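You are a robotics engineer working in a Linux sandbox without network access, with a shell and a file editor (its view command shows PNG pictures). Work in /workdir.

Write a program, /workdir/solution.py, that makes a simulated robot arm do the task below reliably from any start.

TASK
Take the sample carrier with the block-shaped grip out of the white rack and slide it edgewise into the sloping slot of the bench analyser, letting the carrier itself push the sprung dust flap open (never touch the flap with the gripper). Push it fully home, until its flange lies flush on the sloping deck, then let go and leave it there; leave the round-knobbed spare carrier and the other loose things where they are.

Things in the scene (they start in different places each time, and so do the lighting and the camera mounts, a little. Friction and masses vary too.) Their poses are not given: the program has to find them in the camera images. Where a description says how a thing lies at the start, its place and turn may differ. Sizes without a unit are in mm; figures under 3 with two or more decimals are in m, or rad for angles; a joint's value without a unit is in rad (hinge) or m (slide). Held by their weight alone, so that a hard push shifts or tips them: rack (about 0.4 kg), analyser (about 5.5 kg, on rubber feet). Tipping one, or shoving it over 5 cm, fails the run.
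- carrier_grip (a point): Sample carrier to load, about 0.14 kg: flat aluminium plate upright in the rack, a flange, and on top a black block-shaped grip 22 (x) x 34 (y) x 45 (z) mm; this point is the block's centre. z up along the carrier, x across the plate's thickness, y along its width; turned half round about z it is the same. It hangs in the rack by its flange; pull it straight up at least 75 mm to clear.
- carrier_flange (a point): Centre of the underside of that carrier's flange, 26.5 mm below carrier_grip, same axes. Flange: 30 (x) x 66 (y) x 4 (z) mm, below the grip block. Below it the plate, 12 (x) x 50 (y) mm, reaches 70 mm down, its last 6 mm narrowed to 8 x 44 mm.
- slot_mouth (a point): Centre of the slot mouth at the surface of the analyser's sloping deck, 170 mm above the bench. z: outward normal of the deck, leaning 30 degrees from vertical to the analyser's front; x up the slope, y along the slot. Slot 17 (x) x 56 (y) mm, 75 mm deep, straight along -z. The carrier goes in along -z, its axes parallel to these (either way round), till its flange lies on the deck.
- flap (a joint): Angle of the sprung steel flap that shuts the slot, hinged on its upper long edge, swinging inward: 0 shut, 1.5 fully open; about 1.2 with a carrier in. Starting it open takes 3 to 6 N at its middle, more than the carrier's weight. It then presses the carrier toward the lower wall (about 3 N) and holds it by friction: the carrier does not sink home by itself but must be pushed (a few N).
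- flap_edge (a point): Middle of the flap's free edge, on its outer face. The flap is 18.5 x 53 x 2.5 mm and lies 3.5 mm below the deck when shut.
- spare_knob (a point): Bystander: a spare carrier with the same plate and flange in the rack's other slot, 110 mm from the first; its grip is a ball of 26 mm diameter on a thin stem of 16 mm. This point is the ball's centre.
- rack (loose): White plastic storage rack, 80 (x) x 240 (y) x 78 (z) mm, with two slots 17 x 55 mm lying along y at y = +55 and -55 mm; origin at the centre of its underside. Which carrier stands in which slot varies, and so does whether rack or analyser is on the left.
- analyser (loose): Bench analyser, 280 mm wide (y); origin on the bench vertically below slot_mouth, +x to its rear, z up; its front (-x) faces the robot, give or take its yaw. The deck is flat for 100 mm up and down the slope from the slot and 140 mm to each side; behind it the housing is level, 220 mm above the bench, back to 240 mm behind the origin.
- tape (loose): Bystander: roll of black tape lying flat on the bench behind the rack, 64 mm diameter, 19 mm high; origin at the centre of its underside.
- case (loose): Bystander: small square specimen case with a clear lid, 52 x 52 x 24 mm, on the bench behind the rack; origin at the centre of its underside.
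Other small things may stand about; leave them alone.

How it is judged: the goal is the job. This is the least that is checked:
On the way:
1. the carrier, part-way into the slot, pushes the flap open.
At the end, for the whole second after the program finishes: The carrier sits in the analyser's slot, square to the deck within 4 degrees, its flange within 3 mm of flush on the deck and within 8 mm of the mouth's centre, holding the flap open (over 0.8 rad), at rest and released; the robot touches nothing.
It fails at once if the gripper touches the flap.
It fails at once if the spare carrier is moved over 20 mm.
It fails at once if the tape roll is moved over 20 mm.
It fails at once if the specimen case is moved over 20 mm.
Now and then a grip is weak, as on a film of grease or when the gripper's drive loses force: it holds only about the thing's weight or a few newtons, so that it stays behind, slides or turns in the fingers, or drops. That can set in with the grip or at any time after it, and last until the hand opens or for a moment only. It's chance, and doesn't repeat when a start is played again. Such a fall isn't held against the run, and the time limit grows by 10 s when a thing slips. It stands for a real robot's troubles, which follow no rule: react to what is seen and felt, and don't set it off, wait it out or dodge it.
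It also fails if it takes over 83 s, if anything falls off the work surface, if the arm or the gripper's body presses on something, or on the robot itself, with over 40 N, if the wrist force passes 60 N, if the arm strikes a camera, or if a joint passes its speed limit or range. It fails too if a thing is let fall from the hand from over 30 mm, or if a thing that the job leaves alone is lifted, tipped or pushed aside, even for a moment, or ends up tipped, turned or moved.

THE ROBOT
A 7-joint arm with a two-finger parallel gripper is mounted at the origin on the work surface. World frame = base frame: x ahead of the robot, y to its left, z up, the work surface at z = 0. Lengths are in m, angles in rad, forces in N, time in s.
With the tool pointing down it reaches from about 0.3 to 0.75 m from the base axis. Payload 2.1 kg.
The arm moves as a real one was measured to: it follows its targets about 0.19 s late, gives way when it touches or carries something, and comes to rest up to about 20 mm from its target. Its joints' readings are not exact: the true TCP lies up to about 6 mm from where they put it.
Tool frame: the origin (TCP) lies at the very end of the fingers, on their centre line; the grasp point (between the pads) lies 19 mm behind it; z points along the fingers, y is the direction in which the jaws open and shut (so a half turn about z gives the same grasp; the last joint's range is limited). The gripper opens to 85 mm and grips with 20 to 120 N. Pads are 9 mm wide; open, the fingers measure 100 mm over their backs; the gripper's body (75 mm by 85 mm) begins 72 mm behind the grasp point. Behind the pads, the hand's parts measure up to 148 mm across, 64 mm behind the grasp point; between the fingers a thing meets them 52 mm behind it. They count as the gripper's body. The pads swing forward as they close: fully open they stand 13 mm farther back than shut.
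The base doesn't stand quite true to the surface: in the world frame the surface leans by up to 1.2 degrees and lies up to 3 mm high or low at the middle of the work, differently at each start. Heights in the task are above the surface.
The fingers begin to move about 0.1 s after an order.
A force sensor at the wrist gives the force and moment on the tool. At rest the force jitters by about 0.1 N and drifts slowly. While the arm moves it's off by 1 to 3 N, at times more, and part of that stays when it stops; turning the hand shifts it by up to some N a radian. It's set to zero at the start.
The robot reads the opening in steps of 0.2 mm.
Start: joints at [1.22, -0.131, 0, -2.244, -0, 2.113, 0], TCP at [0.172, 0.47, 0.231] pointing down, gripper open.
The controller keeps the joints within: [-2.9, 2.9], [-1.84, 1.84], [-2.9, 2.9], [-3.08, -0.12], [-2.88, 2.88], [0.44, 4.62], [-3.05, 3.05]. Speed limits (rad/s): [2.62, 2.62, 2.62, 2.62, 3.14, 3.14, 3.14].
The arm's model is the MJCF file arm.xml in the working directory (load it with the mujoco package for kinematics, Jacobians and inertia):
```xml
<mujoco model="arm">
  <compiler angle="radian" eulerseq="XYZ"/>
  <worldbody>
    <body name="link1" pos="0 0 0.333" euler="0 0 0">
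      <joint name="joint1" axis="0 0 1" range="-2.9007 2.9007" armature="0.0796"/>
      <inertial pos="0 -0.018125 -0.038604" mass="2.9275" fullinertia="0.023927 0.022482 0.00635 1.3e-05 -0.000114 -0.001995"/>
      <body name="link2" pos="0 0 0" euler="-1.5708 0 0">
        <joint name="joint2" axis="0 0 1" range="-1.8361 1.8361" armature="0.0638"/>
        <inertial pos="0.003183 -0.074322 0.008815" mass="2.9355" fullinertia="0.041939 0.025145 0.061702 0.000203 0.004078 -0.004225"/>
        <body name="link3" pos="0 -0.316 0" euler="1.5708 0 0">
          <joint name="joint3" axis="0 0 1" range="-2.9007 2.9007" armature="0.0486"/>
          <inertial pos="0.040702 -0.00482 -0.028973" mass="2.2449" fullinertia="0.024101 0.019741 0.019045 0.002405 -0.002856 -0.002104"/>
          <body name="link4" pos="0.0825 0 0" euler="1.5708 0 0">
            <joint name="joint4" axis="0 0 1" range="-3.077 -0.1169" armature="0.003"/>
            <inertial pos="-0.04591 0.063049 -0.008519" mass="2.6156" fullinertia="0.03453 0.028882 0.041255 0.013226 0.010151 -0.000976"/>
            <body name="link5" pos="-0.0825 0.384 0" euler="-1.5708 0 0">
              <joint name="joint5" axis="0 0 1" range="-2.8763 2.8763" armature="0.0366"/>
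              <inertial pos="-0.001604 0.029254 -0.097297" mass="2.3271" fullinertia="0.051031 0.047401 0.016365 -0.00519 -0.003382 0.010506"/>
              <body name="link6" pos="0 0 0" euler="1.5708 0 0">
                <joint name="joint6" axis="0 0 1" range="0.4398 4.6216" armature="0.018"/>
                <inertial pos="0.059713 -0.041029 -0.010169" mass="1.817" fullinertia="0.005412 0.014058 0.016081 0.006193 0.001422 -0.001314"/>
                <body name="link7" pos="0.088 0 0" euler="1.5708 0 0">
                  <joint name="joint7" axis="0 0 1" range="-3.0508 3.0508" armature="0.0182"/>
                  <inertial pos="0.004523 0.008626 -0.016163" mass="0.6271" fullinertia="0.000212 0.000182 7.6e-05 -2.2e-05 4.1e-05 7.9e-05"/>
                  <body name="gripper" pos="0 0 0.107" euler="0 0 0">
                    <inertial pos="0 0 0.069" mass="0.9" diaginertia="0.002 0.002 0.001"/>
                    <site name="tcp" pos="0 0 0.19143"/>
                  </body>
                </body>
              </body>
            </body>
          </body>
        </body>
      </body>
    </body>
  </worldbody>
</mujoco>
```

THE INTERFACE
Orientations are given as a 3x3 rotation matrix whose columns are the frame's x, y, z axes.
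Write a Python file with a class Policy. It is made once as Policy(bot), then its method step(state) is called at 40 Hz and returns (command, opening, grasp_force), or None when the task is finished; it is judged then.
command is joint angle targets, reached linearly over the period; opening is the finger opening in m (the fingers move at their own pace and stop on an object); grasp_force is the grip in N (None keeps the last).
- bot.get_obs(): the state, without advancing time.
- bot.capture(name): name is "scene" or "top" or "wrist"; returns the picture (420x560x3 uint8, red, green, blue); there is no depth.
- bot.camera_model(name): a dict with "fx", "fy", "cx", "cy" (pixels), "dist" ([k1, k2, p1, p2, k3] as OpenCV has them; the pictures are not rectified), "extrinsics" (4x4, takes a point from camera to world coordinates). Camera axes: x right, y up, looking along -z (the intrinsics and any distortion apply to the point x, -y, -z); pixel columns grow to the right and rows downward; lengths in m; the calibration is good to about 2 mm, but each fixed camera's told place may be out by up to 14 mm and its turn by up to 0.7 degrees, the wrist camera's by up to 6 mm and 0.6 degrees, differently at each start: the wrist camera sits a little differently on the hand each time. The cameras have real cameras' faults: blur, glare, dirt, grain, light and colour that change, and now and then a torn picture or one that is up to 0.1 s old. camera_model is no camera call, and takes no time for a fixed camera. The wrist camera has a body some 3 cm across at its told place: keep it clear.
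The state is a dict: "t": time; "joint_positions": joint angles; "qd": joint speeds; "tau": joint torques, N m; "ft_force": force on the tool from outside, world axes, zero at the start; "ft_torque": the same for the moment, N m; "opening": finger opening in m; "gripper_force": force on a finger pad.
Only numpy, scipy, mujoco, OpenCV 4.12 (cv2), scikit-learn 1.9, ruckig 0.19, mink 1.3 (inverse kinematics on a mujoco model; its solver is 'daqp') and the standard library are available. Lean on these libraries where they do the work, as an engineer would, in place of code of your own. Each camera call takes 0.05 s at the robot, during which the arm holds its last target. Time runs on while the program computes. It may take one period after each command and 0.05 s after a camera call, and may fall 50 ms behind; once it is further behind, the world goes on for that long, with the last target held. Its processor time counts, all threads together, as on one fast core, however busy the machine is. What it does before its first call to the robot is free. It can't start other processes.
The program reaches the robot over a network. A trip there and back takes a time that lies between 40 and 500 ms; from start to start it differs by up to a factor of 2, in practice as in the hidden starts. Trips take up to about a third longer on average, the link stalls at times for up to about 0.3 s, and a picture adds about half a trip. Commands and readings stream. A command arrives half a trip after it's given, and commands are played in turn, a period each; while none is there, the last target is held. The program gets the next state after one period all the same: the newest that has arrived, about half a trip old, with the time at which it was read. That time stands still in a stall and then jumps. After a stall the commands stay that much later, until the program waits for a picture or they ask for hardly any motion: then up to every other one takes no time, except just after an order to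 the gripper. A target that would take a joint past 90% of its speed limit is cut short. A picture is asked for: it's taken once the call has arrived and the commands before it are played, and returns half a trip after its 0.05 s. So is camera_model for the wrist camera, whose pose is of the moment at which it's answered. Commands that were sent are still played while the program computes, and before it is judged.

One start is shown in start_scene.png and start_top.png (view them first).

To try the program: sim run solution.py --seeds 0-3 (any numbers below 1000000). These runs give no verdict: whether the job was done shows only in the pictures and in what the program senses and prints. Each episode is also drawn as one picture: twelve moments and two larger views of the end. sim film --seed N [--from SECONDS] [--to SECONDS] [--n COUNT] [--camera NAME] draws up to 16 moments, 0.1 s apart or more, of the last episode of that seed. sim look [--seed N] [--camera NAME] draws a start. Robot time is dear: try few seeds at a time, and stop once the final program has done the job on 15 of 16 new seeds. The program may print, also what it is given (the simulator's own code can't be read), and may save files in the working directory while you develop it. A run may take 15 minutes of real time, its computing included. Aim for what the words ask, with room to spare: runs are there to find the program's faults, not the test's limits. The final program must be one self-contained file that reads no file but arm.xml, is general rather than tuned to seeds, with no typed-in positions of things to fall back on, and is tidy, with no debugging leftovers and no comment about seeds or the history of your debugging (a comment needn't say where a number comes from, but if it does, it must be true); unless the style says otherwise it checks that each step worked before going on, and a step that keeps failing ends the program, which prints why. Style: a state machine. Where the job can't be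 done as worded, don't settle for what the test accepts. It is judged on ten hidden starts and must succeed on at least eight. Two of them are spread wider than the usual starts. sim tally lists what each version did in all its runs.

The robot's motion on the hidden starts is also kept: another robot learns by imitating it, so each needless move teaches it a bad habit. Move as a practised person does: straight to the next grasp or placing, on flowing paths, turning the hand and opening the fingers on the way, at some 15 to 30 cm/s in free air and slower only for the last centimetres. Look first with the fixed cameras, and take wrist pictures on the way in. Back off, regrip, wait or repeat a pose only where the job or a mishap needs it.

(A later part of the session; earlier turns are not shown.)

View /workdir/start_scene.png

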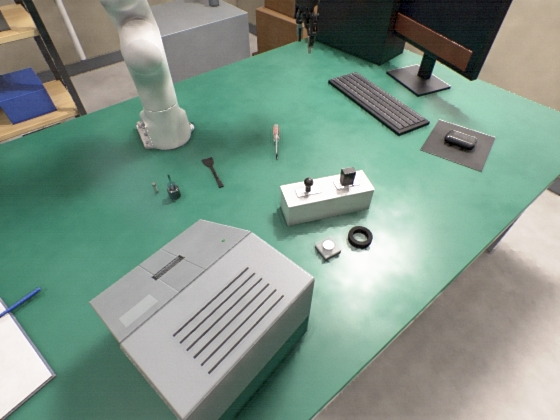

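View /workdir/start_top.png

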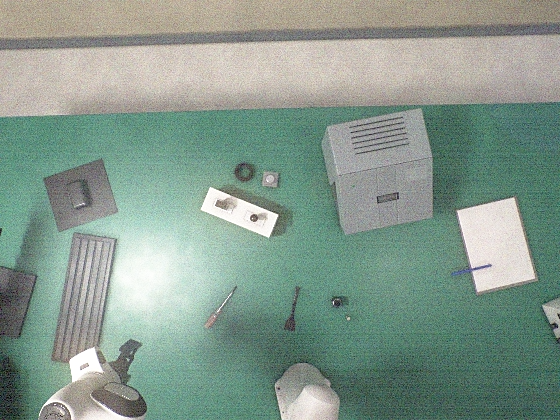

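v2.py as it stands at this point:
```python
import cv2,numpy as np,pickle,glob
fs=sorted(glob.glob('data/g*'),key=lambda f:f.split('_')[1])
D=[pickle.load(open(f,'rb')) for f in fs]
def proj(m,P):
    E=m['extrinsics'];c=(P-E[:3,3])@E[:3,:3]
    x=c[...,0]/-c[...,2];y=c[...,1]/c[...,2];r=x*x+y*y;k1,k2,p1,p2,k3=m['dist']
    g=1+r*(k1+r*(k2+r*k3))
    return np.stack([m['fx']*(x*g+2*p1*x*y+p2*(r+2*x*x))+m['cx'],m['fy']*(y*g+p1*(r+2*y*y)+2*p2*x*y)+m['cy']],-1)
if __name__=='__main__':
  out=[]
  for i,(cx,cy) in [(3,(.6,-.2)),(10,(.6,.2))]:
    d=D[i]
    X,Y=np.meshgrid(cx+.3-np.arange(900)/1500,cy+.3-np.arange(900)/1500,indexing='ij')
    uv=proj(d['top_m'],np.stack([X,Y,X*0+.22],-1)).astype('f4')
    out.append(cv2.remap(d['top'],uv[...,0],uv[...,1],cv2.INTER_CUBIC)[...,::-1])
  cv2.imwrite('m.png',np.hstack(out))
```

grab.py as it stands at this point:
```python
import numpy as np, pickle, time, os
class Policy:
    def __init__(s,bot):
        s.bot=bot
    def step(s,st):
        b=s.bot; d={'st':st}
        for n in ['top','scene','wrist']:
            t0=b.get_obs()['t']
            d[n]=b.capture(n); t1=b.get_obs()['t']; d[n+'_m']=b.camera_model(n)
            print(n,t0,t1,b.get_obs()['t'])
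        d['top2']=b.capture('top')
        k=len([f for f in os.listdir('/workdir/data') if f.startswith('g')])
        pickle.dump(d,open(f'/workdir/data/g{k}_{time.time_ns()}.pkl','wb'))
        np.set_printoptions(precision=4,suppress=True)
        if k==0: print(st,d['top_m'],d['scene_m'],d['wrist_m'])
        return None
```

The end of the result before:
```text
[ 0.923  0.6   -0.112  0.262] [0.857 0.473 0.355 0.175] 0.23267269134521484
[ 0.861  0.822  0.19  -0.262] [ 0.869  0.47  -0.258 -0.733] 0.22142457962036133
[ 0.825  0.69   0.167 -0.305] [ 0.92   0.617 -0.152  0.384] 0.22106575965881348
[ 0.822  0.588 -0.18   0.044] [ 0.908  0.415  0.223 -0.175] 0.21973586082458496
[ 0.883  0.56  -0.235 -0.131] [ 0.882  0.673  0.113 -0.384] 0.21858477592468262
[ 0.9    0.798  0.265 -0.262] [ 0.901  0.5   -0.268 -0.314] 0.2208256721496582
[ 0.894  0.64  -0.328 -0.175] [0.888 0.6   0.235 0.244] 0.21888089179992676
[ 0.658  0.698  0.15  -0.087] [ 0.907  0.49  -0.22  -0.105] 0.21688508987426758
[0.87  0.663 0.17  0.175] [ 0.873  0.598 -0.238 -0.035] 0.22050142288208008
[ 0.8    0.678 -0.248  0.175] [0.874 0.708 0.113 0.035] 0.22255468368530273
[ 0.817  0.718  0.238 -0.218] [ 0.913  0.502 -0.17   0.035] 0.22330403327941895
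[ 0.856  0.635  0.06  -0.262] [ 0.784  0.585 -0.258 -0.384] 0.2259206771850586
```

```bash
cd /workdir; python - <<'E'
v=open('v2.py').read(); p=v[v.index('def proj'):v.index("if __name__")]
w=open('vis0.py').read(); w=w[w.index('PX='):w.index("if __name__")]
open('survey.py','w').write('import cv2,numpy as np,time,pickle,mujoco\nfrom scipy.spatial.transform import Rotation as Ro\n'+p+w+'''
class Policy:
    def __init__(s,bot):
        s.bot=bot;s.m=mujoco.MjModel.from_xml_path('arm.xml');s.d=mujoco.MjData(s.m);s.g=s.run();s.log=[];s.pics=[];s.op=.085
    def fk(s,q):
        s.d.qpos[:]=q;mujoco.mj_kinematics(s.m,s.d);mujoco.mj_comPos(s.m,s.d);return s.d.site_xpos[0].copy(),s.d.site_xmat[0].reshape(3,3).copy()
    def ik(s,p,R):
        q=s.q.copy()
        for i in range(3):
            a,B=s.fk(q);J=np.zeros((6,7));mujoco.mj_jacSite(s.m,s.d,J[:3],J[3:],0)
            e=np.r_[p-a,Ro.from_matrix(R@B.T).as_rotvec()];q=q+J.T@np.linalg.solve(J@J.T+1e-5*np.eye(6),e)
        return q
    def move(s,p,R,T,hold=0,arch=0):
        a,B=s.fk(s.q);w=Ro.from_matrix(R@B.T).as_rotvec();n=int(T*40)
        for i in range(1,n+1):
            u=i/n;u=u**3*(10-15*u+6*u*u);s.q=s.ik(a+(p-a)*u+[0,0,arch*4*u*(1-u)],Ro.from_rotvec(w*u).as_matrix()@B);yield
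        for i in range(int(hold*40)):yield
    def pic(s):
        im=s.bot.capture('wrist');st=s.bot.get_obs();s.pics.append((im,st,s.bot.camera_model('wrist')))
    def run(s):
        s.q=s.st['joint_positions'].copy();b=s.bot
        a,r=coarse(b.capture('top'),b.camera_model('top'));s.a,s.r=a,r
        down=np.diag([1.,-1,-1]);Rz=lambda y:Ro.from_euler('z',y).as_matrix()
        p0,R0=s.fk(s.q)
        yield from s.move(p0+[.05,-.05,.1],R0,1.)
        R=Rz(r[3])@down;p=np.array([r[1],r[2],0])+Rz(r[3])@[0,.055,0]
        yield from s.move(p+[0,0,.3],R,2.5,.8);s.pic()
        s.op=.06
        yield from s.move(p+[0,0,.2],R,1.,.8);s.pic()
        yield from s.move(p+[0,0,.16],R,1.,.8);s.pic()
        yield from s.move(p+[0,0,.32],R,1.,0);s.op=.034
        A=Rz(a[3])@Ro.from_euler('y',-np.pi/6).as_matrix();c=np.array([a[1],a[2],.17])-Rz(a[3])@[.185,0,0]
        yield from s.move(c+A@[0,0,.14],A@down,2.5,.8);s.pic()
        yield from s.move(c+A@[0,0,.1],A@down,1,.8);s.pic()
        for d in ([.004,0,.1],[.008,0,.1],[.004,0,.1],[0,0,.1],[0,.004,.1],[0,.008,.1],[0,-.004,.1]):
            yield from s.move(c+A@d,A@down,.4,.6)
        yield from s.move(c+A@[0,0,.04],A@down,3,.8);s.pic()
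        pickle.dump(dict(log=s.log,pics=s.pics,a=a,r=r),open(f'/workdir/data/s_{time.time_ns()}.pkl','wb'))
    def step(s,st):
        s.st=st
        try: next(s.g)
        except StopIteration: return None
        s.log.append((st,s.q.copy()))
        return s.q,s.op,None
''')
E
sim run survey.py --seeds 0-2; python - <<'E'
import cv2,numpy as np,pickle,glob
D=[pickle.load(open(f,'rb')) for f in sorted(glob.glob('/workdir/data/s_*'))]
cv2.imwrite('/workdir/m.png',np.hstack([np.vstack([d['pics'][i][0][...,::-1] for i in (0,1,2,3,4)]) for d in D]))
E
```

View /workdir/m.png

```text
seed 0: ran (33.72 s, 0.28 s of it while the program computed)
  peaks (forces smoothed over 0.04 s; joint_speed as a share of its limit): {'wrist_N': 1.71, 'joint_speed': 0.47}
seed 1: ran (30.54 s, 0.28 s of it while the program computed)
  peaks (forces smoothed over 0.04 s; joint_speed as a share of its limit): {'wrist_N': 1.7, 'joint_speed': 0.47}
seed 2: ran (31.77 s, 0.29 s of it while the program computed)
  peaks (forces smoothed over 0.04 s; joint_speed as a share of its limit): {'wrist_N': 1.65, 'joint_speed': 0.29}
seed 0 drawn, picture: /workdir/pics/film_15_0.png
seed 1 drawn, picture: /workdir/pics/film_15_1.png
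seed 2 drawn, picture: /workdir/pics/film_15_2.png
3 run
```

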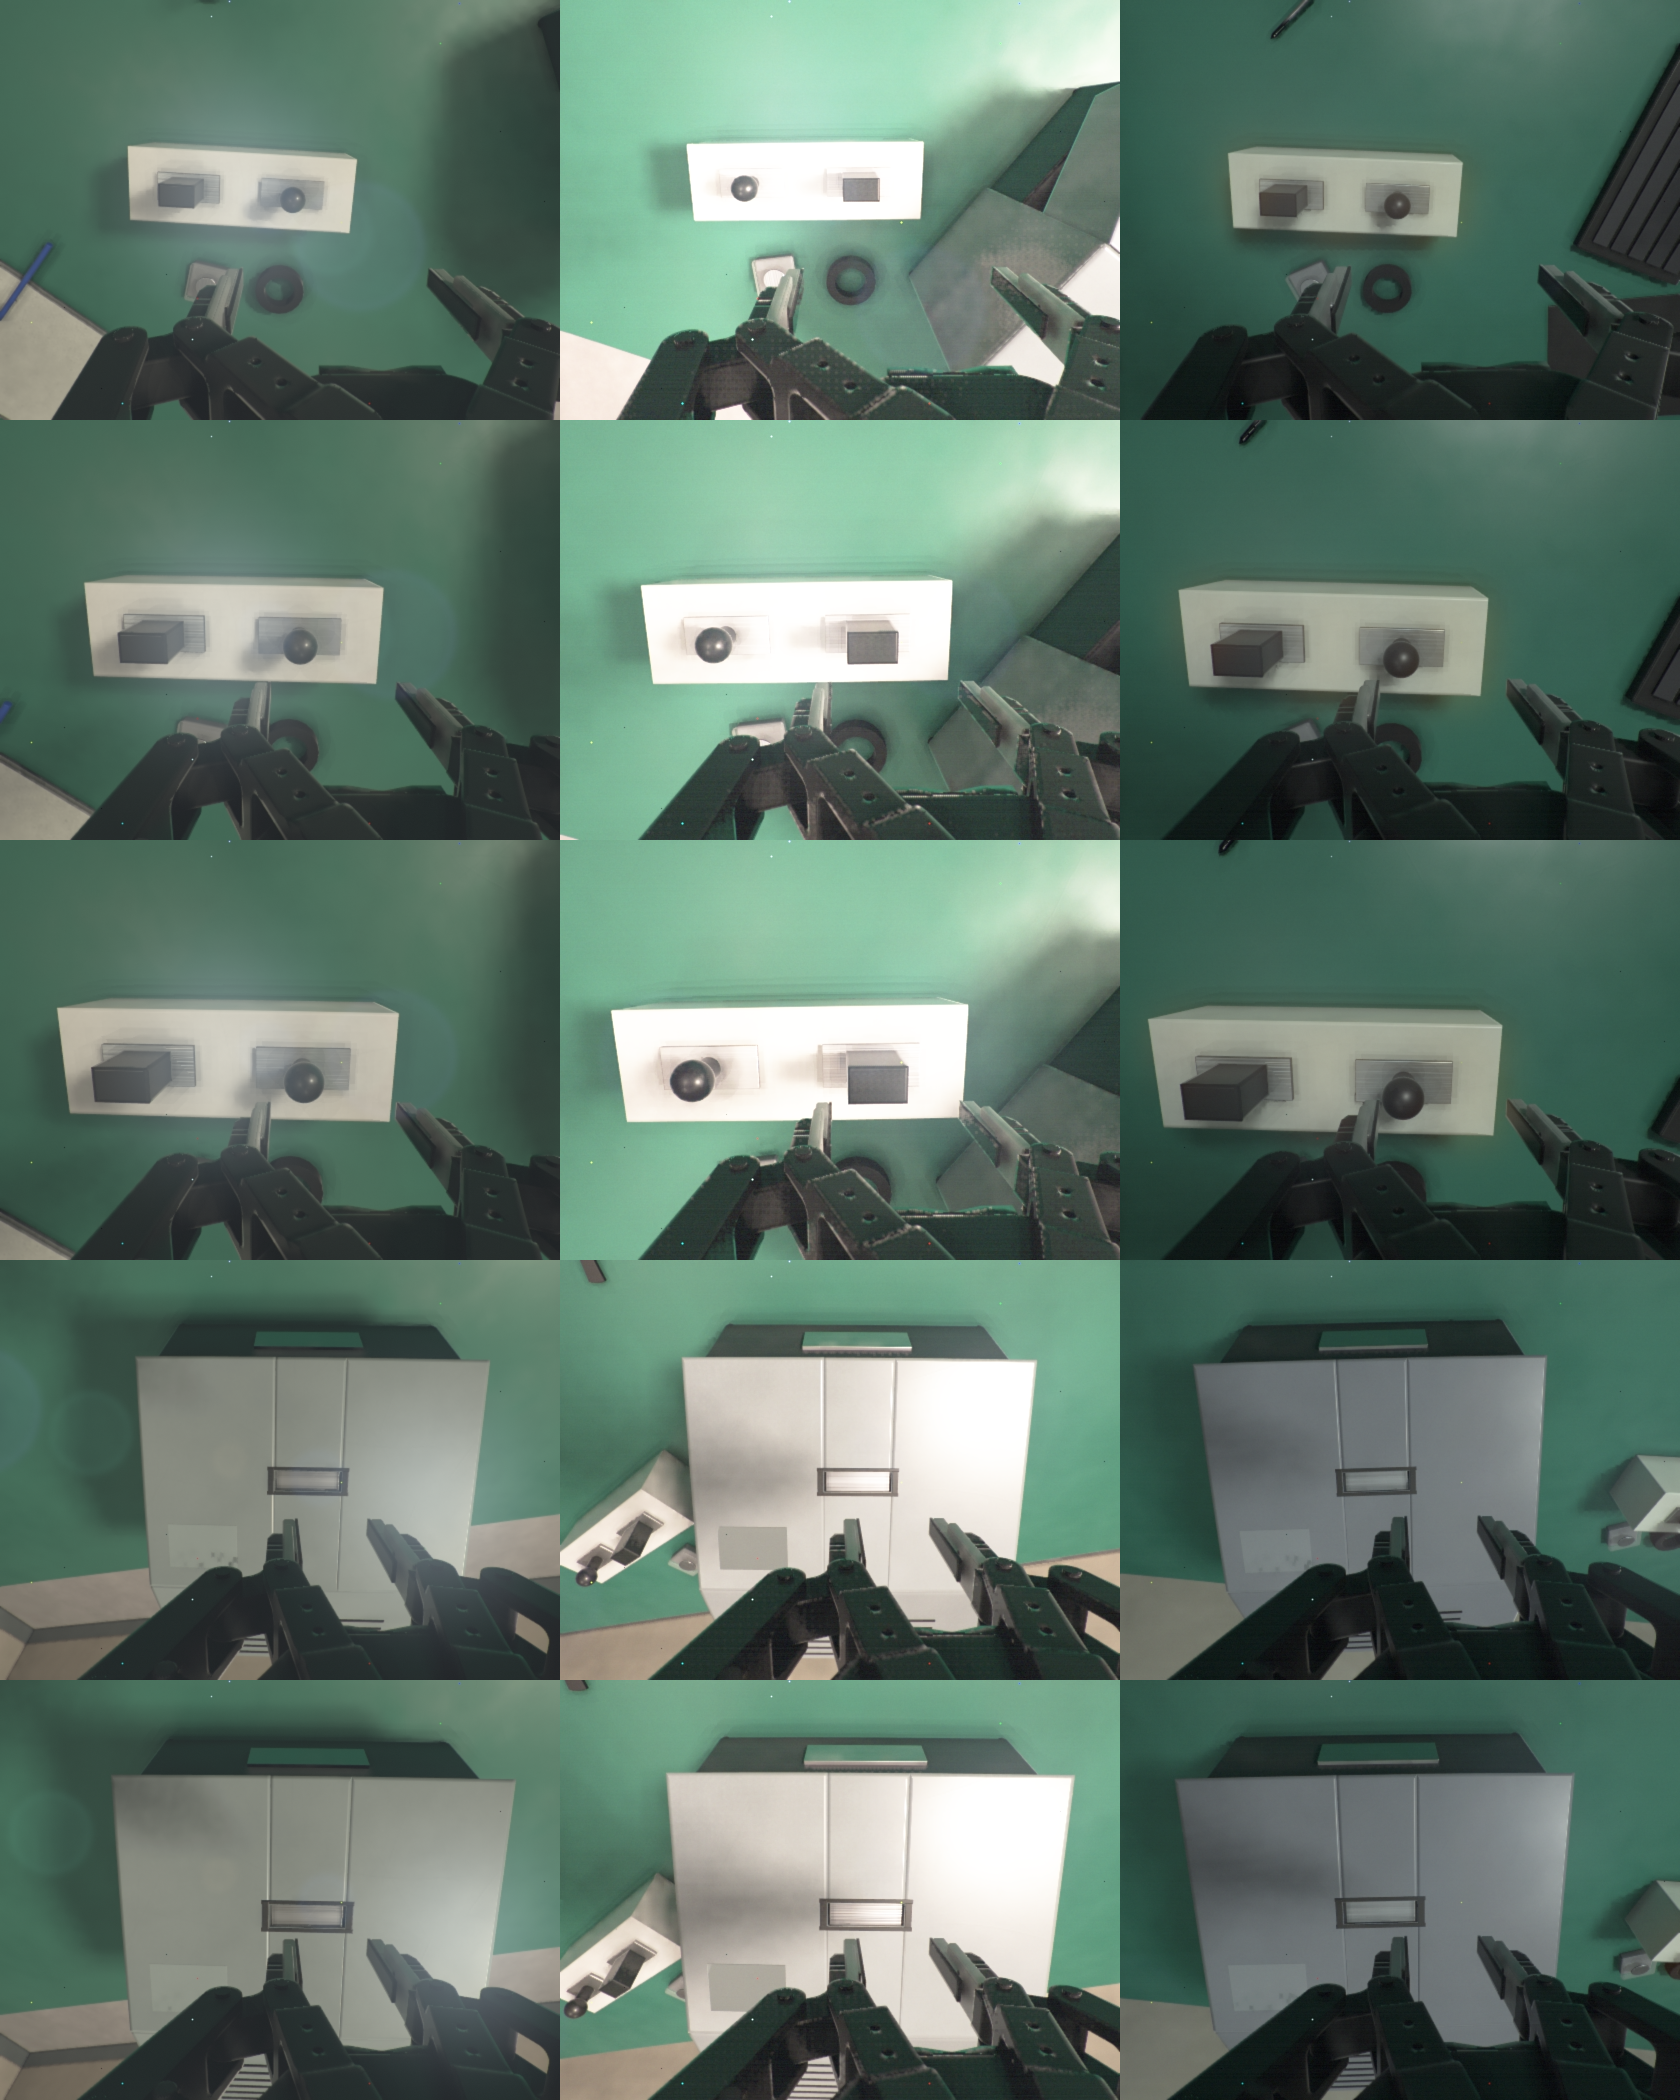

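```bash
cd /workdir; python -c "import matplotlib; print(matplotlib.__version__)"; cat > pl.py <<'E'
import cv2,numpy as np
def plot(panels,fn='m.png',W=1800,H=200):
    out=[]
    for name,t,ys in panels:
        im=np.full((H,W,3),255,'u1');ys=np.atleast_2d(np.array(ys,float));t=np.array(t,float)
        lo,hi=np.nanmin(ys),np.nanmax(ys)+1e-9
        X=lambda t_:(t_-t.min())/(np.ptp(t)+1e-9)*(W-1);Y=lambda y:(hi-y)/(hi-lo)*(H-10)+5
        for s in range(int(t.min())+1,int(t.max())+1):
            cv2.line(im,(int(X(s)),0),(int(X(s)),H),(230,230,230));cv2.putText(im,str(s),(int(X(s)),H-2),0,.35,(99,99,99))
        cv2.line(im,(0,int(Y(0))),(W,int(Y(0))),(170,170,170))
        for y,c in zip(ys,[(0,0,220),(0,150,0),(220,0,0),(0,0,0),(200,0,200),(0,170,200),(200,200,0)]):
            cv2.polylines(im,[np.c_[X(t),Y(y)].astype('i4')],False,c,1,cv2.LINE_AA)
        cv2.putText(im,f'{name} [{lo:.4g},{hi:.4g}]',(5,14),0,.5,(0,0,0));im[-1]=0;out.append(im)
    cv2.imwrite(fn,np.vstack(out))
E
cat > id.py <<'E'
import numpy as np,pickle,glob,mujoco
from pl import plot
D=[pickle.load(open(f,'rb')) for f in sorted(glob.glob('data/s_*'))]
m=mujoco.MjModel.from_xml_path('arm.xml');dd=mujoco.MjData(m)
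def fk(q):
    dd.qpos[:]=q;mujoco.mj_forward(m,dd);return dd.site_xpos[0].copy(),dd.qfrc_bias.copy()
L=D[0]['log'];t=np.arange(len(L))/40
q=np.array([s['joint_positions'] for s,c in L]);c=np.array([c for s,c in L]);tau=np.array([s['tau'] for s,c in L])
g=np.array([fk(x)[1] for x in q])
P=[(f'j{j+1} err mrad / tau-g x10',t,[np.clip((c-q)[:,j]*1e3,-50,50),np.clip((tau-g)[:,j]*10,-50,50)]) for j in range(7)]
P.append(('xyz err',t,np.clip(np.array([fk(a)[0]-fk(b)[0] for a,b in zip(c,q)]).T*1e3,-25,25)))
P.append(('F',t,np.array([s['ft_force'] for s,c in L]).T))
plot(P)
E
python id.py
```

View /workdir/m.png

```text
Traceback (most recent call last):
  File "<string>", line 1, in <module>
    import matplotlib; print(matplotlib.__version__)
    ^^^^^^^^^^^^^^^^^
ModuleNotFoundError: No module named 'matplotlib'
```

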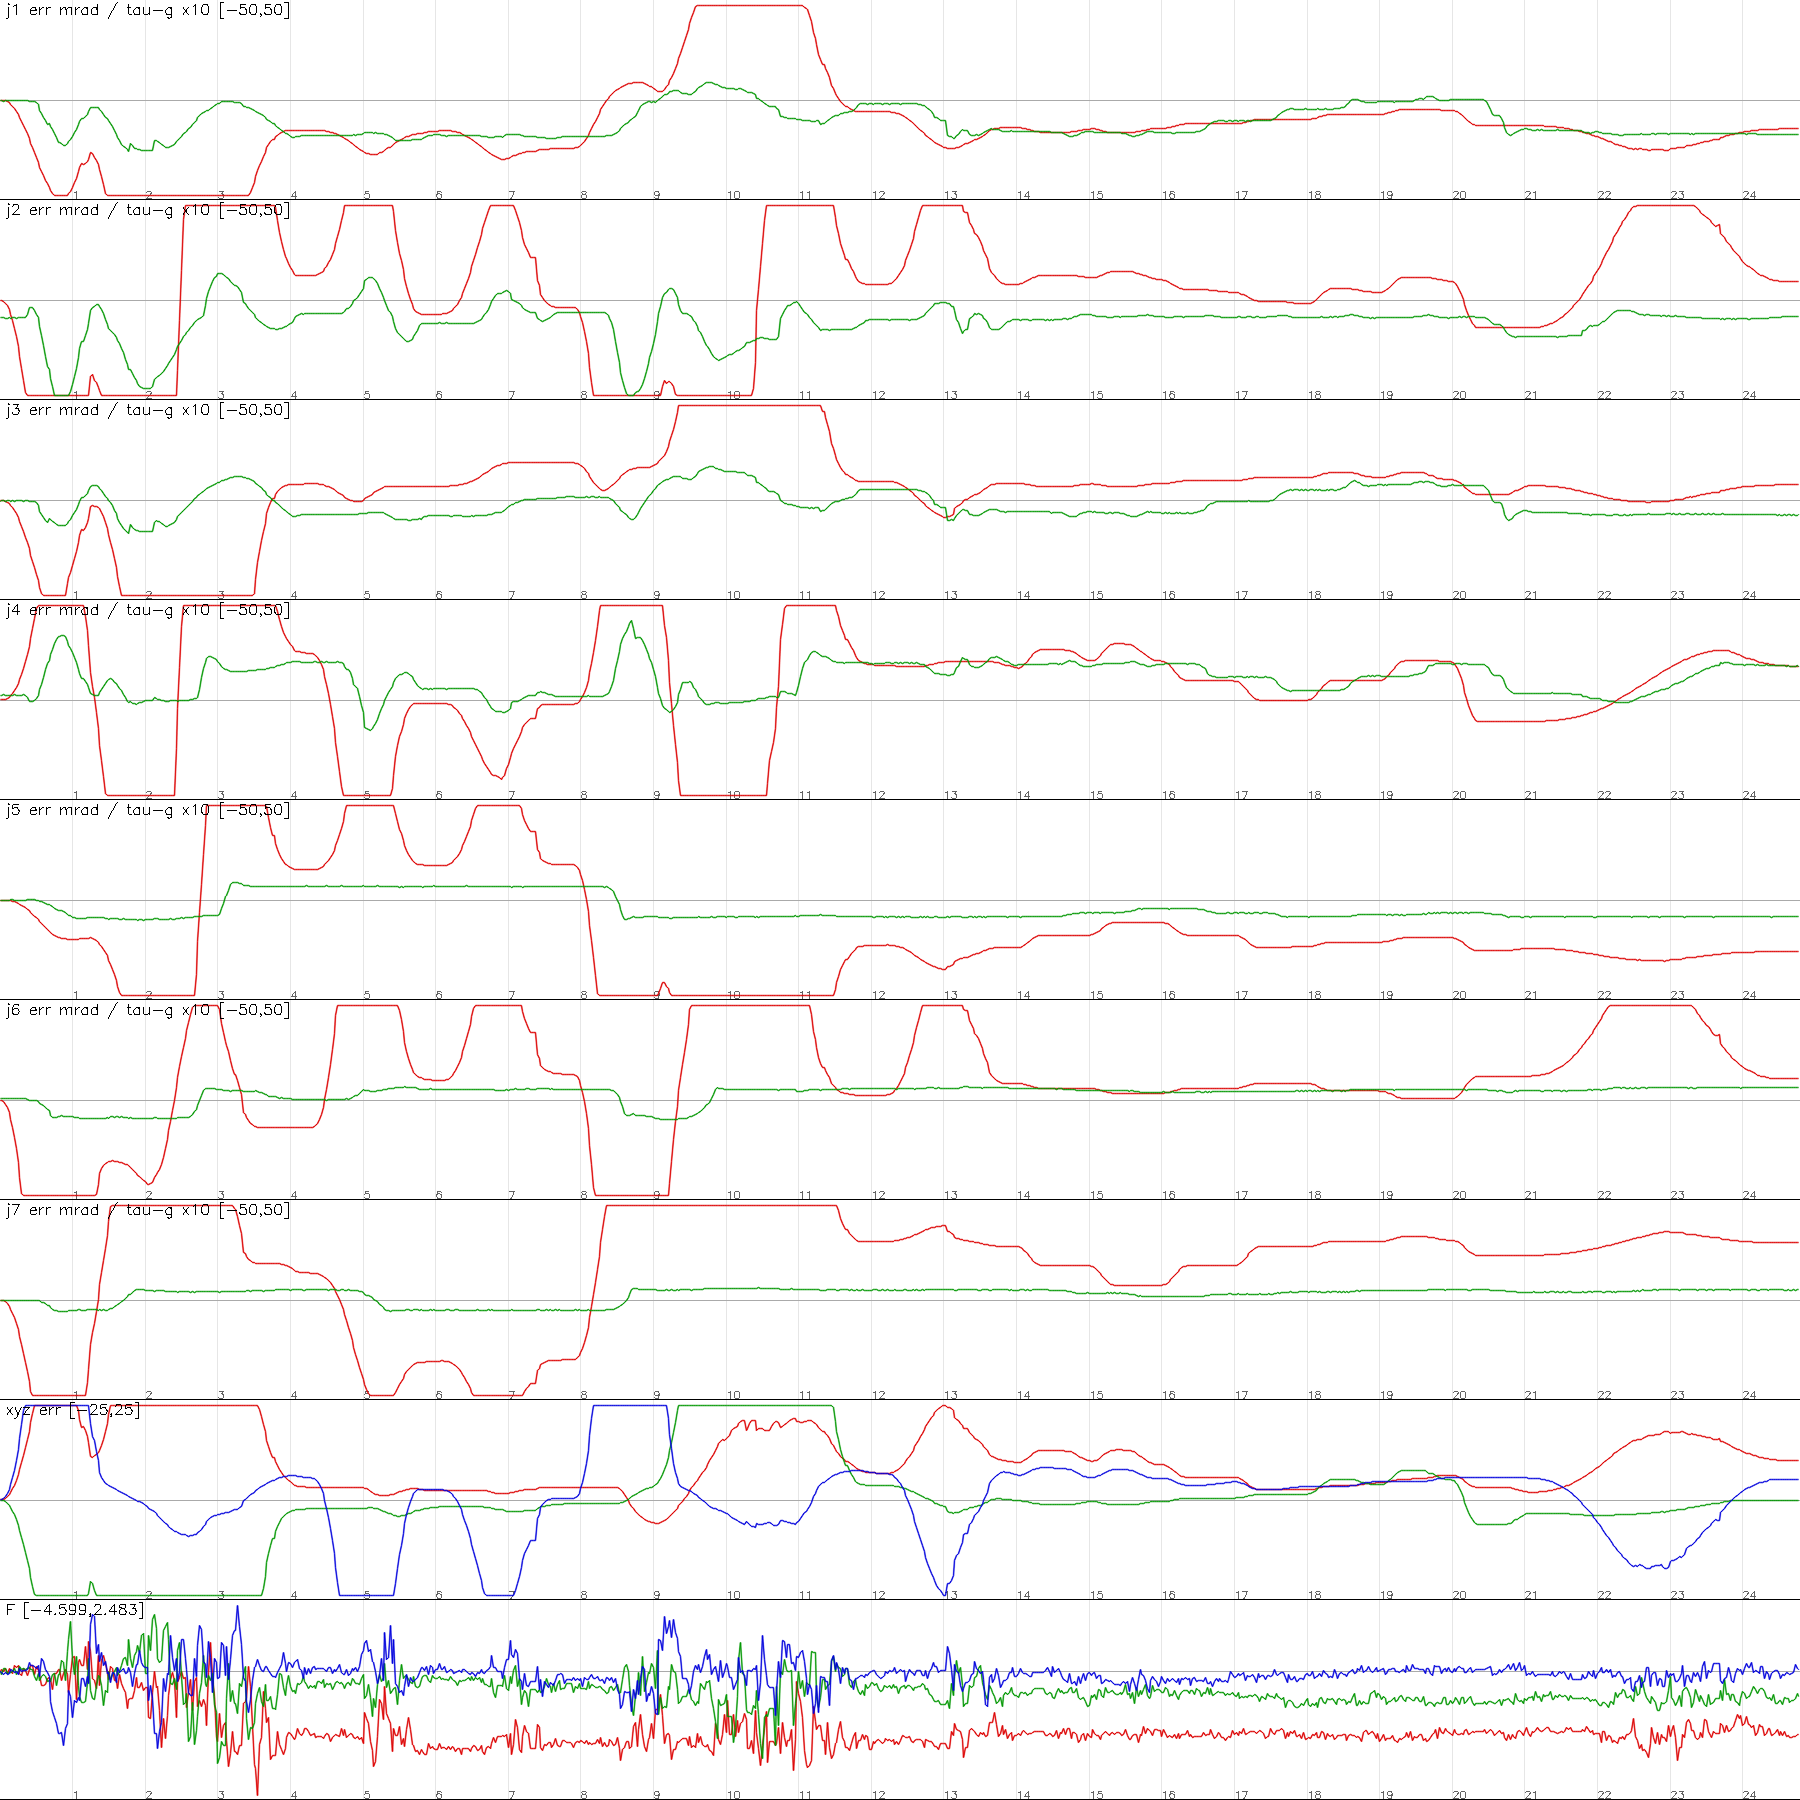

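```bash
cd /workdir; cat > id2.py <<'E'
import numpy as np,pickle,glob,mujoco
from pl import plot
np.set_printoptions(precision=3,suppress=True,linewidth=160)
D=[pickle.load(open(f,'rb')) for f in sorted(glob.glob('data/s_*'))]
m=mujoco.MjModel.from_xml_path('arm.xml');dd=mujoco.MjData(m)
def kin(q):
    dd.qpos[:]=q;mujoco.mj_forward(m,dd);J=np.zeros((6,7));mujoco.mj_jacSite(m,dd,J[:3],J[3:],0);return J,dd.qfrc_bias.copy(),dd.site_xmat[0].reshape(3,3)[:,2].copy()
from scipy.optimize import least_squares
for d in D:
    L=d['log'];q=np.array([s['joint_positions'] for s,c in L]);c=np.array([c for s,c in L]);tau=np.array([s['tau'] for s,c in L]);qd=np.array([s['qd'] for s,c in L])
    idx=[i for i in range(20,len(L)) if np.ptp(c[i-18:i+1],axis=0).max()<1e-5 and np.ptp(q[i-3:i+1],axis=0).max()<2e-4]
    K=[kin(q[i]) for i in idx];J=np.array([k[0] for k in K]);g=np.array([k[1] for k in K]);z=np.array([k[2] for k in K]);e=(c-q)[idx];y=tau[idx]-g
    def res(x):
        Jv=J[:,:3]+x[9]*np.cross(J[:,3:].transpose(0,2,1),z[:,None]).transpose(0,2,1)
        return (x[:7]*e+x[7]*np.einsum('nij,nik,nk->nj',Jv,Jv,e)+x[8]*np.einsum('nij,nik,nk->nj',J[:,3:],J[:,3:],e)+x[10:17]-y).ravel()
    r=least_squares(res,np.r_[40,30,50,25,35,25,10,400,15,0,np.zeros(7)])
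    print(len(idx),r.x,r.fun.reshape(-1,7).std(0))
    print(np.diff([s['t'] for s,c in L])[100:130])
E
python id2.py
```

```text
21 [ 43.295  36.925  50.665  18.365  35.512  29.118  12.435 407.304  10.53   -0.18   -0.323  -0.245  -0.334  -0.077   0.029  -0.03   -0.001] [0.011 0.026 0.01  0.027 0.017 0.009 0.011]
[0.025 0.025 0.008 0.025 0.025 0.025 0.033 0.025 0.033 0.025 0.025 0.025 0.025 0.025 0.025 0.025 0.025 0.025 0.017 0.025 0.025 0.042 0.025 0.025 0.008 0.017
 0.025 0.025 0.017 0.   ]
15 [ 32.865 -12.23   -1.749  20.879  80.307  93.637   7.366 348.772  15.746  -0.428  -0.683  -0.125  -0.152   0.543   1.233  -1.192   0.085] [0.147 0.081 0.137 0.181 0.115 0.148 0.022]
[0.025 0.05  0.025 0.025 0.017 0.    0.008 0.025 0.025 0.025 0.025 0.067 0.025 0.025 0.    0.017 0.025 0.025 0.025 0.042 0.025 0.025 0.025 0.033 0.025 0.025
 0.025 0.025 0.025 0.025]
71 [ 51.339  21.391  49.046  27.247  32.092  23.375   9.444 386.486  16.021  -0.264   0.26    0.27   -0.1     0.121  -0.028   0.001   0.004] [0.15  0.028 0.065 0.044 0.042 0.055 0.022]
[0.025 0.025 0.033 0.025 0.033 0.025 0.025 0.025 0.025 0.017 0.025 0.025 0.025 0.033 0.025 0.025 0.008 0.025 0.033 0.025 0.025 0.025 0.025 0.017 0.025 0.042
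 0.025 0.017 0.025 0.025]
```

```bash
cd /workdir; cat > id3.py <<'E'
import numpy as np,pickle,glob,mujoco,cv2
from scipy.signal import savgol_filter
np.set_printoptions(precision=3,suppress=True,linewidth=160)
D=[pickle.load(open(f,'rb')) for f in sorted(glob.glob('data/s_*'))]
m=mujoco.MjModel.from_xml_path('arm.xml');dd=mujoco.MjData(m)
m.opt.disableflags|=mujoco.mjtDisableBit.mjDSBL_CONSTRAINT
rows=[]
for d in D:
    S=list({s['t']:s for s,c in d['log']}.values());t=np.array([s['t'] for s in S]);tt=np.arange(t[0],t[-1],.025)
    f=lambda k:np.array([np.interp(tt,t,x) for x in np.array([s[k] for s in S]).T]).T
    q,qd,tau=f('joint_positions'),f('qd'),f('tau');qdd=savgol_filter(qd,5,2,1,.025,axis=0);tau=savgol_filter(tau,5,2,axis=0);qd=savgol_filter(q,5,2,1,.025,axis=0)
    ok=np.array([np.abs(t-x).min()<.02 for x in tt]);ok=np.convolve(~ok,np.ones(7),'same')==0
    y=[]
    for a,b,c in zip(q,qd,qdd):
        dd.qpos[:]=a;dd.qvel[:]=b;dd.qacc[:]=c;mujoco.mj_inverse(m,dd);y.append(dd.qfrc_inverse.copy())
    y=tau-np.array(y);ims=[]
    for j in range(7):
        k=ok&(abs(qd[:,j])>.01);A=np.c_[np.ones(k.sum()),np.sign(qd[k,j]),qd[k,j]];x=np.linalg.lstsq(A,y[k,j])[0];print(j+1,x,(A@x-y[k,j]).std().round(3))
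        im=np.full((400,270,3),255,'u1');im[200]=150;im[:,135]=150;im[100]=im[300]=220;im[:,0]=0
        for v,w,u in zip(qd[ok,j],y[ok,j],tt[ok]): cv2.circle(im,(int(135+np.sign(v)*np.sqrt(abs(v))*150),int(200-w*70)),1,(int(u*8),0,255-int(u*8)),-1)
        ims.append(im)
    rows.append(np.hstack(ims));print()
cv2.imwrite('m.png',np.vstack(rows))
E
python id3.py
```

View /workdir/m.png

```text
1 [-0.908  0.866 -0.994] 0.15
2 [-1.63   0.902  0.431] 0.23
3 [ 0.106  0.745 -1.131] 0.131
4 [ 0.974  0.916 -0.108] 0.11
5 [-0.1    0.818 -0.085] 0.027
6 [-0.15   0.746 -0.018] 0.042
7 [-0.012  0.528  0.015] 0.048

1 [-0.855  0.857 -1.176] 0.143
2 [-1.555  1.07   0.122] 0.106
3 [ 0.093  0.706 -0.548] 0.263
4 [ 0.989  0.916 -0.189] 0.106
5 [-0.165  0.76   0.068] 0.052
6 [-0.118  0.737  0.022] 0.046
7 [-0.013  0.548 -0.001] 0.023

1 [-0.449  1.245 -1.082] 0.119
2 [-1.15   1.205 -0.84 ] 0.451
3 [-0.067  0.067 -0.458] 0.529
4 [ 0.952  0.979 -0.214] 0.205
5 [-0.104  0.853 -0.143] 0.034
6 [-0.104  0.805 -0.069] 0.078
7 [-0.022  0.538 -0.038] 0.025
```

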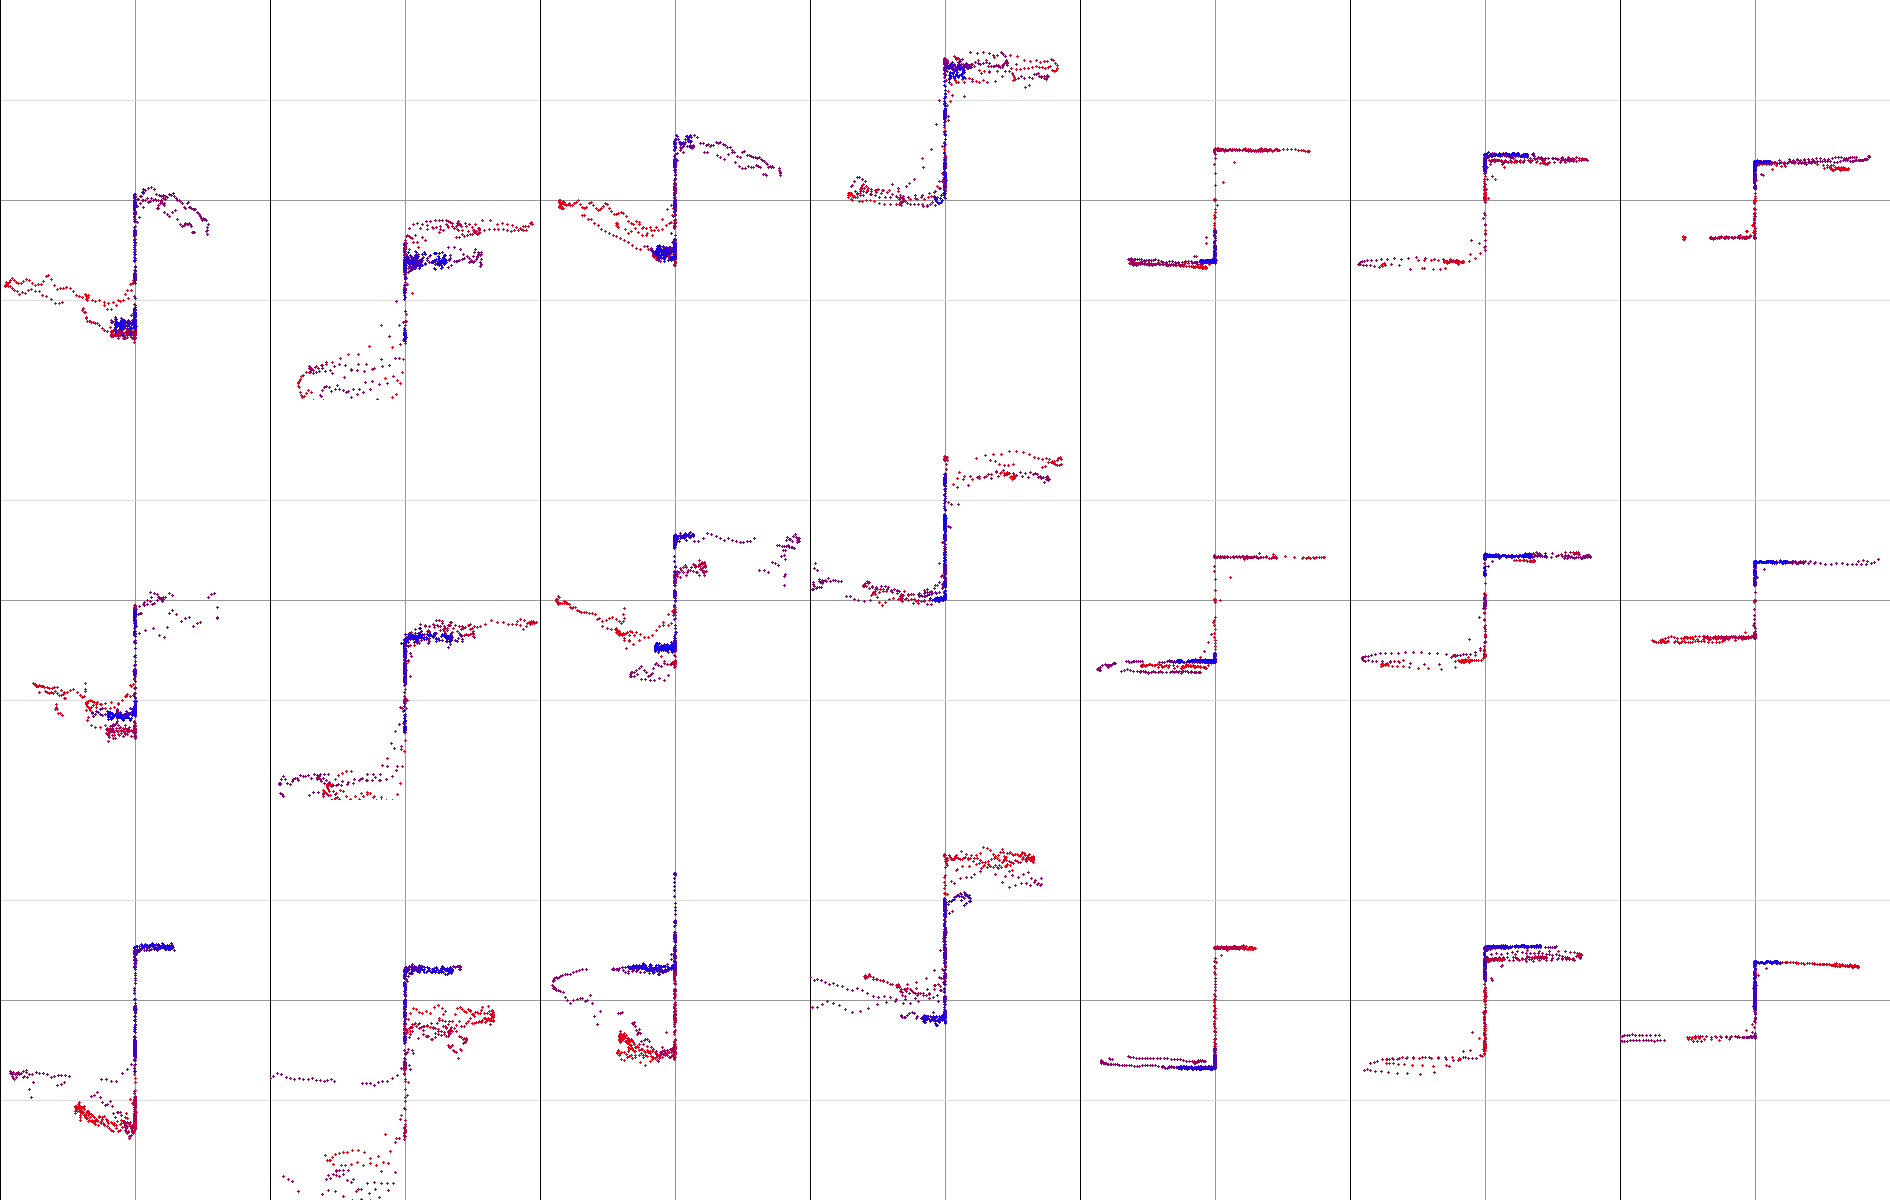

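```bash
cd /workdir; cat > v3.py <<'E'
from v2 import *
X=np.eye(4);X[:3]=np.array([0.0007,-0.9724,-0.2335,-0.0652,-1.,-0.0006,-0.0003,0.0237,0.0002,0.2335,-0.9724,-0.1695]).reshape(3,4)
out=[]
for d in D:
    m=dict(d['wrist_m'],extrinsics=X);row=[]
    for sy,u0 in((1,175),(-1,410)):
        im=(255*(d['wrist'][250:350,u0:u0+100,::-1]/255)**.7).astype('u1');im=cv2.resize(im,None,fx=3.2,fy=3.2,interpolation=cv2.INTER_CUBIC)
        P=np.array([[x,sy*.0427,z] for x,z in[(-.0045,-.05),(-.0045,-.013),(.0045,-.013),(.0045,-.05)]])
        for p in proj(m,P): cv2.circle(im,tuple(((p-[u0,250]+.5)*3.2).astype(int).tolist()),2,(0,0,255),-1)
        row.append(im)
    out.append(np.hstack(row))
cv2.imwrite('m.png',np.vstack([np.hstack(out[i:i+3]) for i in range(0,12,3)]))
E
python v3.py
```

View /workdir/m.png

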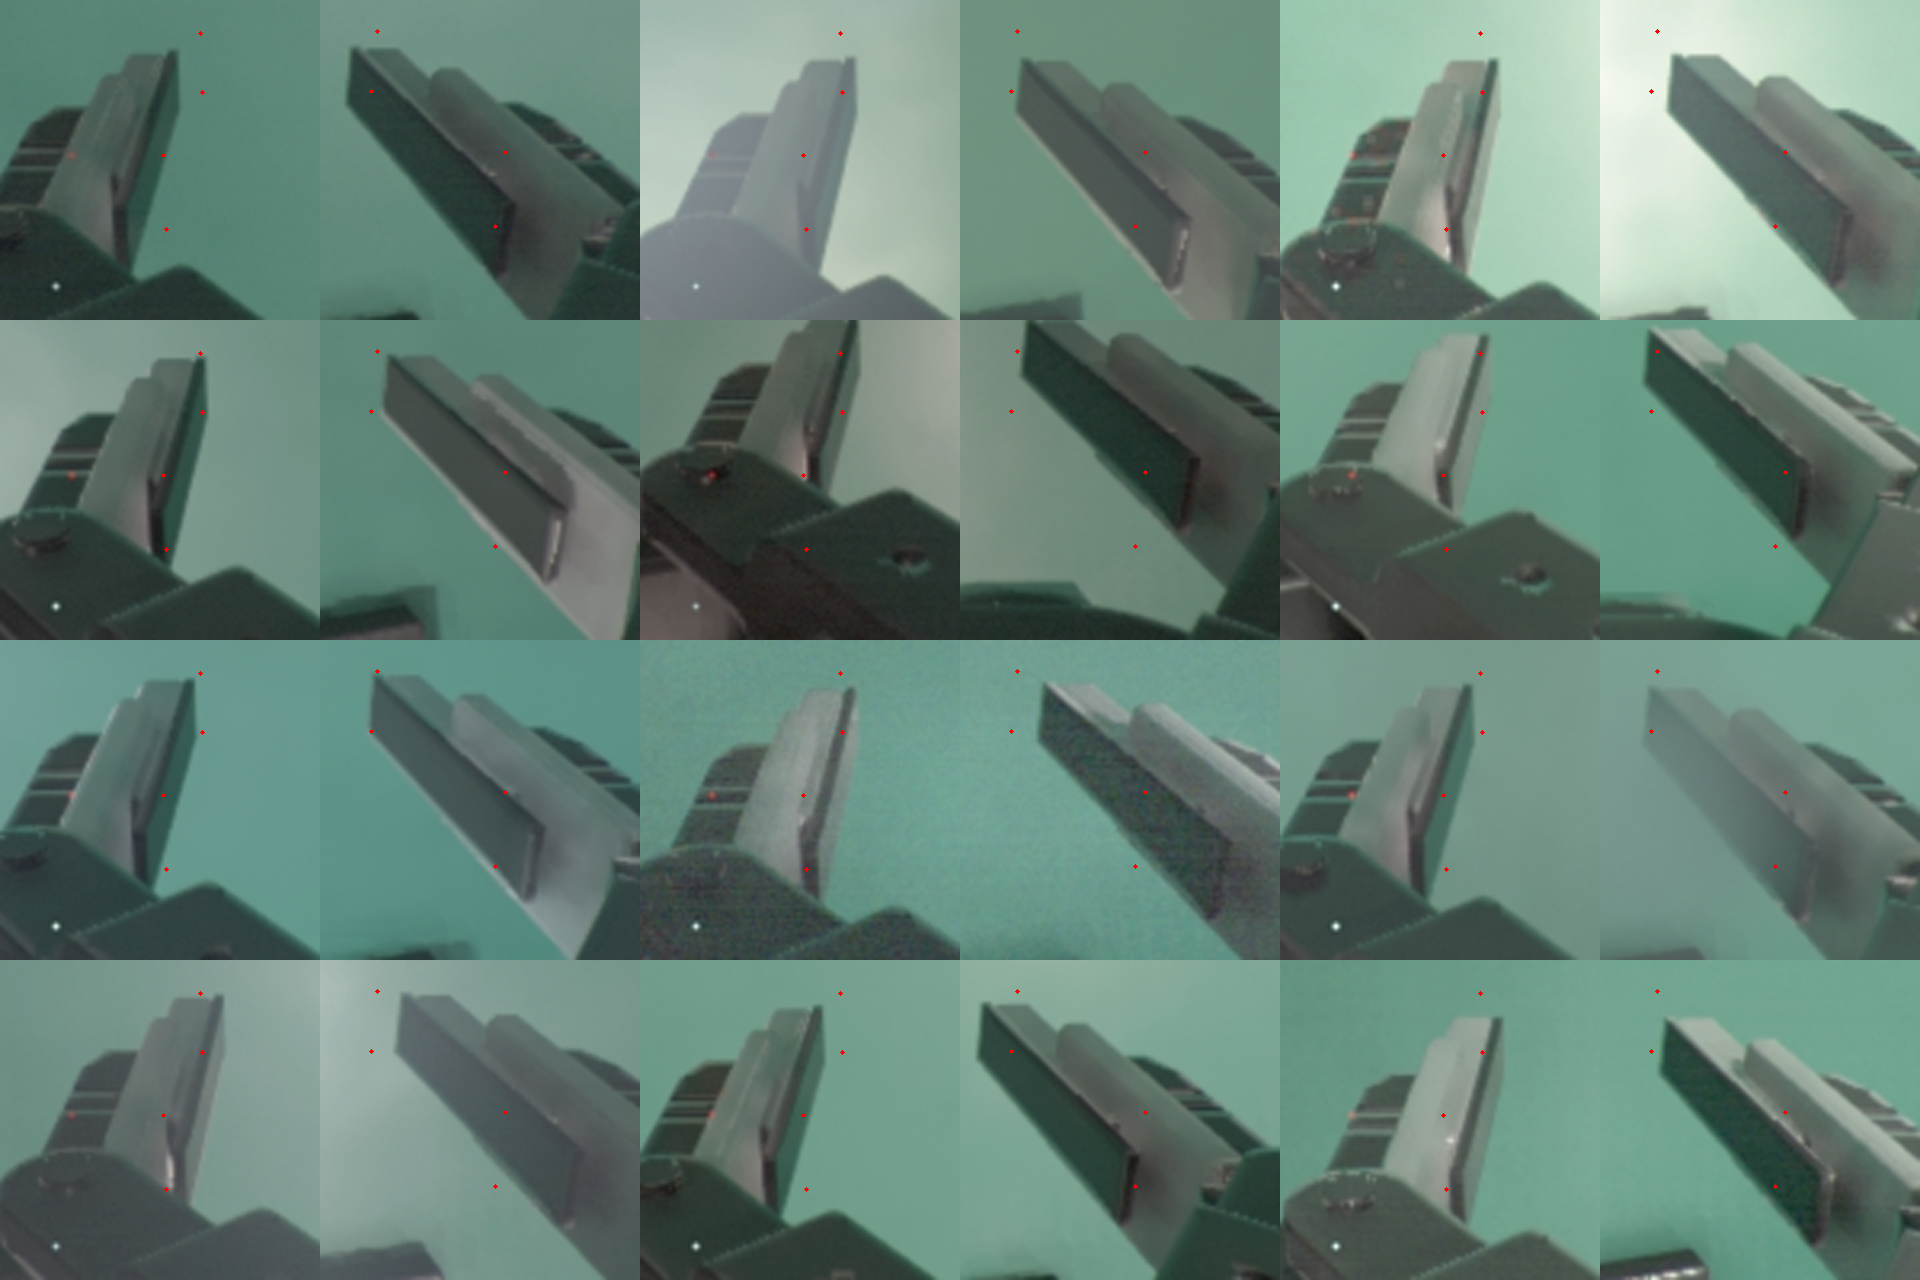

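```bash
cd /workdir; cat > id4.py <<'E'
import numpy as np,pickle,glob,mujoco
from scipy.optimize import least_squares
np.set_printoptions(precision=3,suppress=True,linewidth=160)
D=[pickle.load(open(f,'rb')) for f in sorted(glob.glob('data/s_*'))]
m=mujoco.MjModel.from_xml_path('arm.xml');dd=mujoco.MjData(m)
def kin(q,v):
    dd.qpos[:]=q;dd.qvel[:]=v;mujoco.mj_forward(m,dd);J=np.zeros((6,7));mujoco.mj_jacBody(m,dd,J[:3],J[3:],m.body('gripper').id);return J,dd.qfrc_bias.copy()
for d in D:
  for a,b in((5,60),(80,165),(330,400),(400,480)):
    L=d['log'];C=np.array([c for s,c in L]);S=[s for s,c in L[a:b]];t=np.array([s['t'] for s in S]);t=t-t[0]
    q,qd,tau=[np.array([s[k] for s in S]) for k in('joint_positions','qd','tau')]
    K=[kin(x,v) for x,v in zip(q,qd)];J=np.array([k[0] for k in K]);g=np.array([k[1] for k in K])
    Mv=np.einsum('nij,nik->njk',J[:,:3],J[:,:3]);Mw=np.einsum('nij,nik->njk',J[:,3:],J[:,3:])
    Kp=np.diag([40,30,50,25,35,25,10])+400*Mv+15*Mw;Kd=np.diag([4,6,5,5,3,2,1])+37*Mv+2*Mw
    def res(x):
        c=np.array([np.interp(a+(t-x[0])*40,np.arange(len(C)),y) for y in C.T]).T
        return (x[1]*np.einsum('njk,nk->nj',Kp,c-q)-x[2]*np.einsum('njk,nk->nj',Kd,qd)+x[3:]-(tau-g)).ravel()
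    r=least_squares(res,np.r_[.3,1,1,np.zeros(7)],loss='soft_l1',f_scale=.1);print(r.x,np.median(abs(r.fun.reshape(-1,7)),0))
E
python id4.py
```

```text
[ 0.426  0.91   0.977 -0.106 -0.531 -0.054  0.075 -0.04  -0.025 -0.046] [0.034 0.113 0.033 0.101 0.035 0.056 0.021]
[ 0.412  1.075  1.252 -0.223  0.033 -0.562  0.074 -0.009  0.025  0.087] [0.167 0.136 0.178 0.129 0.027 0.026 0.073]
[ 0.425  0.96   1.048 -0.407 -0.259 -0.353  0.08  -0.05  -0.    -0.011] [0.126 0.05  0.106 0.11  0.014 0.061 0.016]
[ 0.412  0.907  1.055 -0.378 -0.226 -0.385  0.098 -0.095  0.018  0.03 ] [0.066 0.096 0.076 0.033 0.017 0.022 0.016]
[ 0.9    0.487 -1.141 -0.715 -0.832 -0.222  0.313 -0.332 -0.521 -0.265] [0.548 0.562 0.102 0.201 0.327 0.537 0.225]
[ 0.538  1.043  1.233  0.01   0.063 -0.169 -0.016 -0.039  0.03   0.059] [0.283 0.072 0.383 0.128 0.053 0.026 0.038]
[ 0.601  0.95   0.994 -0.264 -0.1   -0.154 -0.104 -0.04   0.046  0.001] [0.2   0.079 0.097 0.056 0.05  0.048 0.043]
[ 0.527  0.959  1.183 -0.056 -0.211 -0.29  -0.078 -0.041  0.046  0.087] [0.111 0.127 0.167 0.081 0.053 0.044 0.097]
[ 0.362  0.956  1.002 -0.383  0.267 -0.425  0.079 -0.025  0.044 -0.032] [0.032 0.061 0.033 0.084 0.02  0.057 0.008]
[ 0.34   0.99   1.117 -0.335  0.403 -0.341  0.058  0.018  0.044  0.027] [0.078 0.05  0.033 0.031 0.02  0.021 0.018]
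[ 0.357  0.938  1.087 -0.38   0.175 -0.232  0.255  0.002 -0.025 -0.013] [0.08  0.25  0.062 0.147 0.033 0.064 0.012]
[ 0.324  0.901  1.294  0.262 -0.589  0.039  0.143 -0.014  0.101 -0.049] [0.175 0.414 0.161 0.095 0.1   0.065 0.03 ]
```

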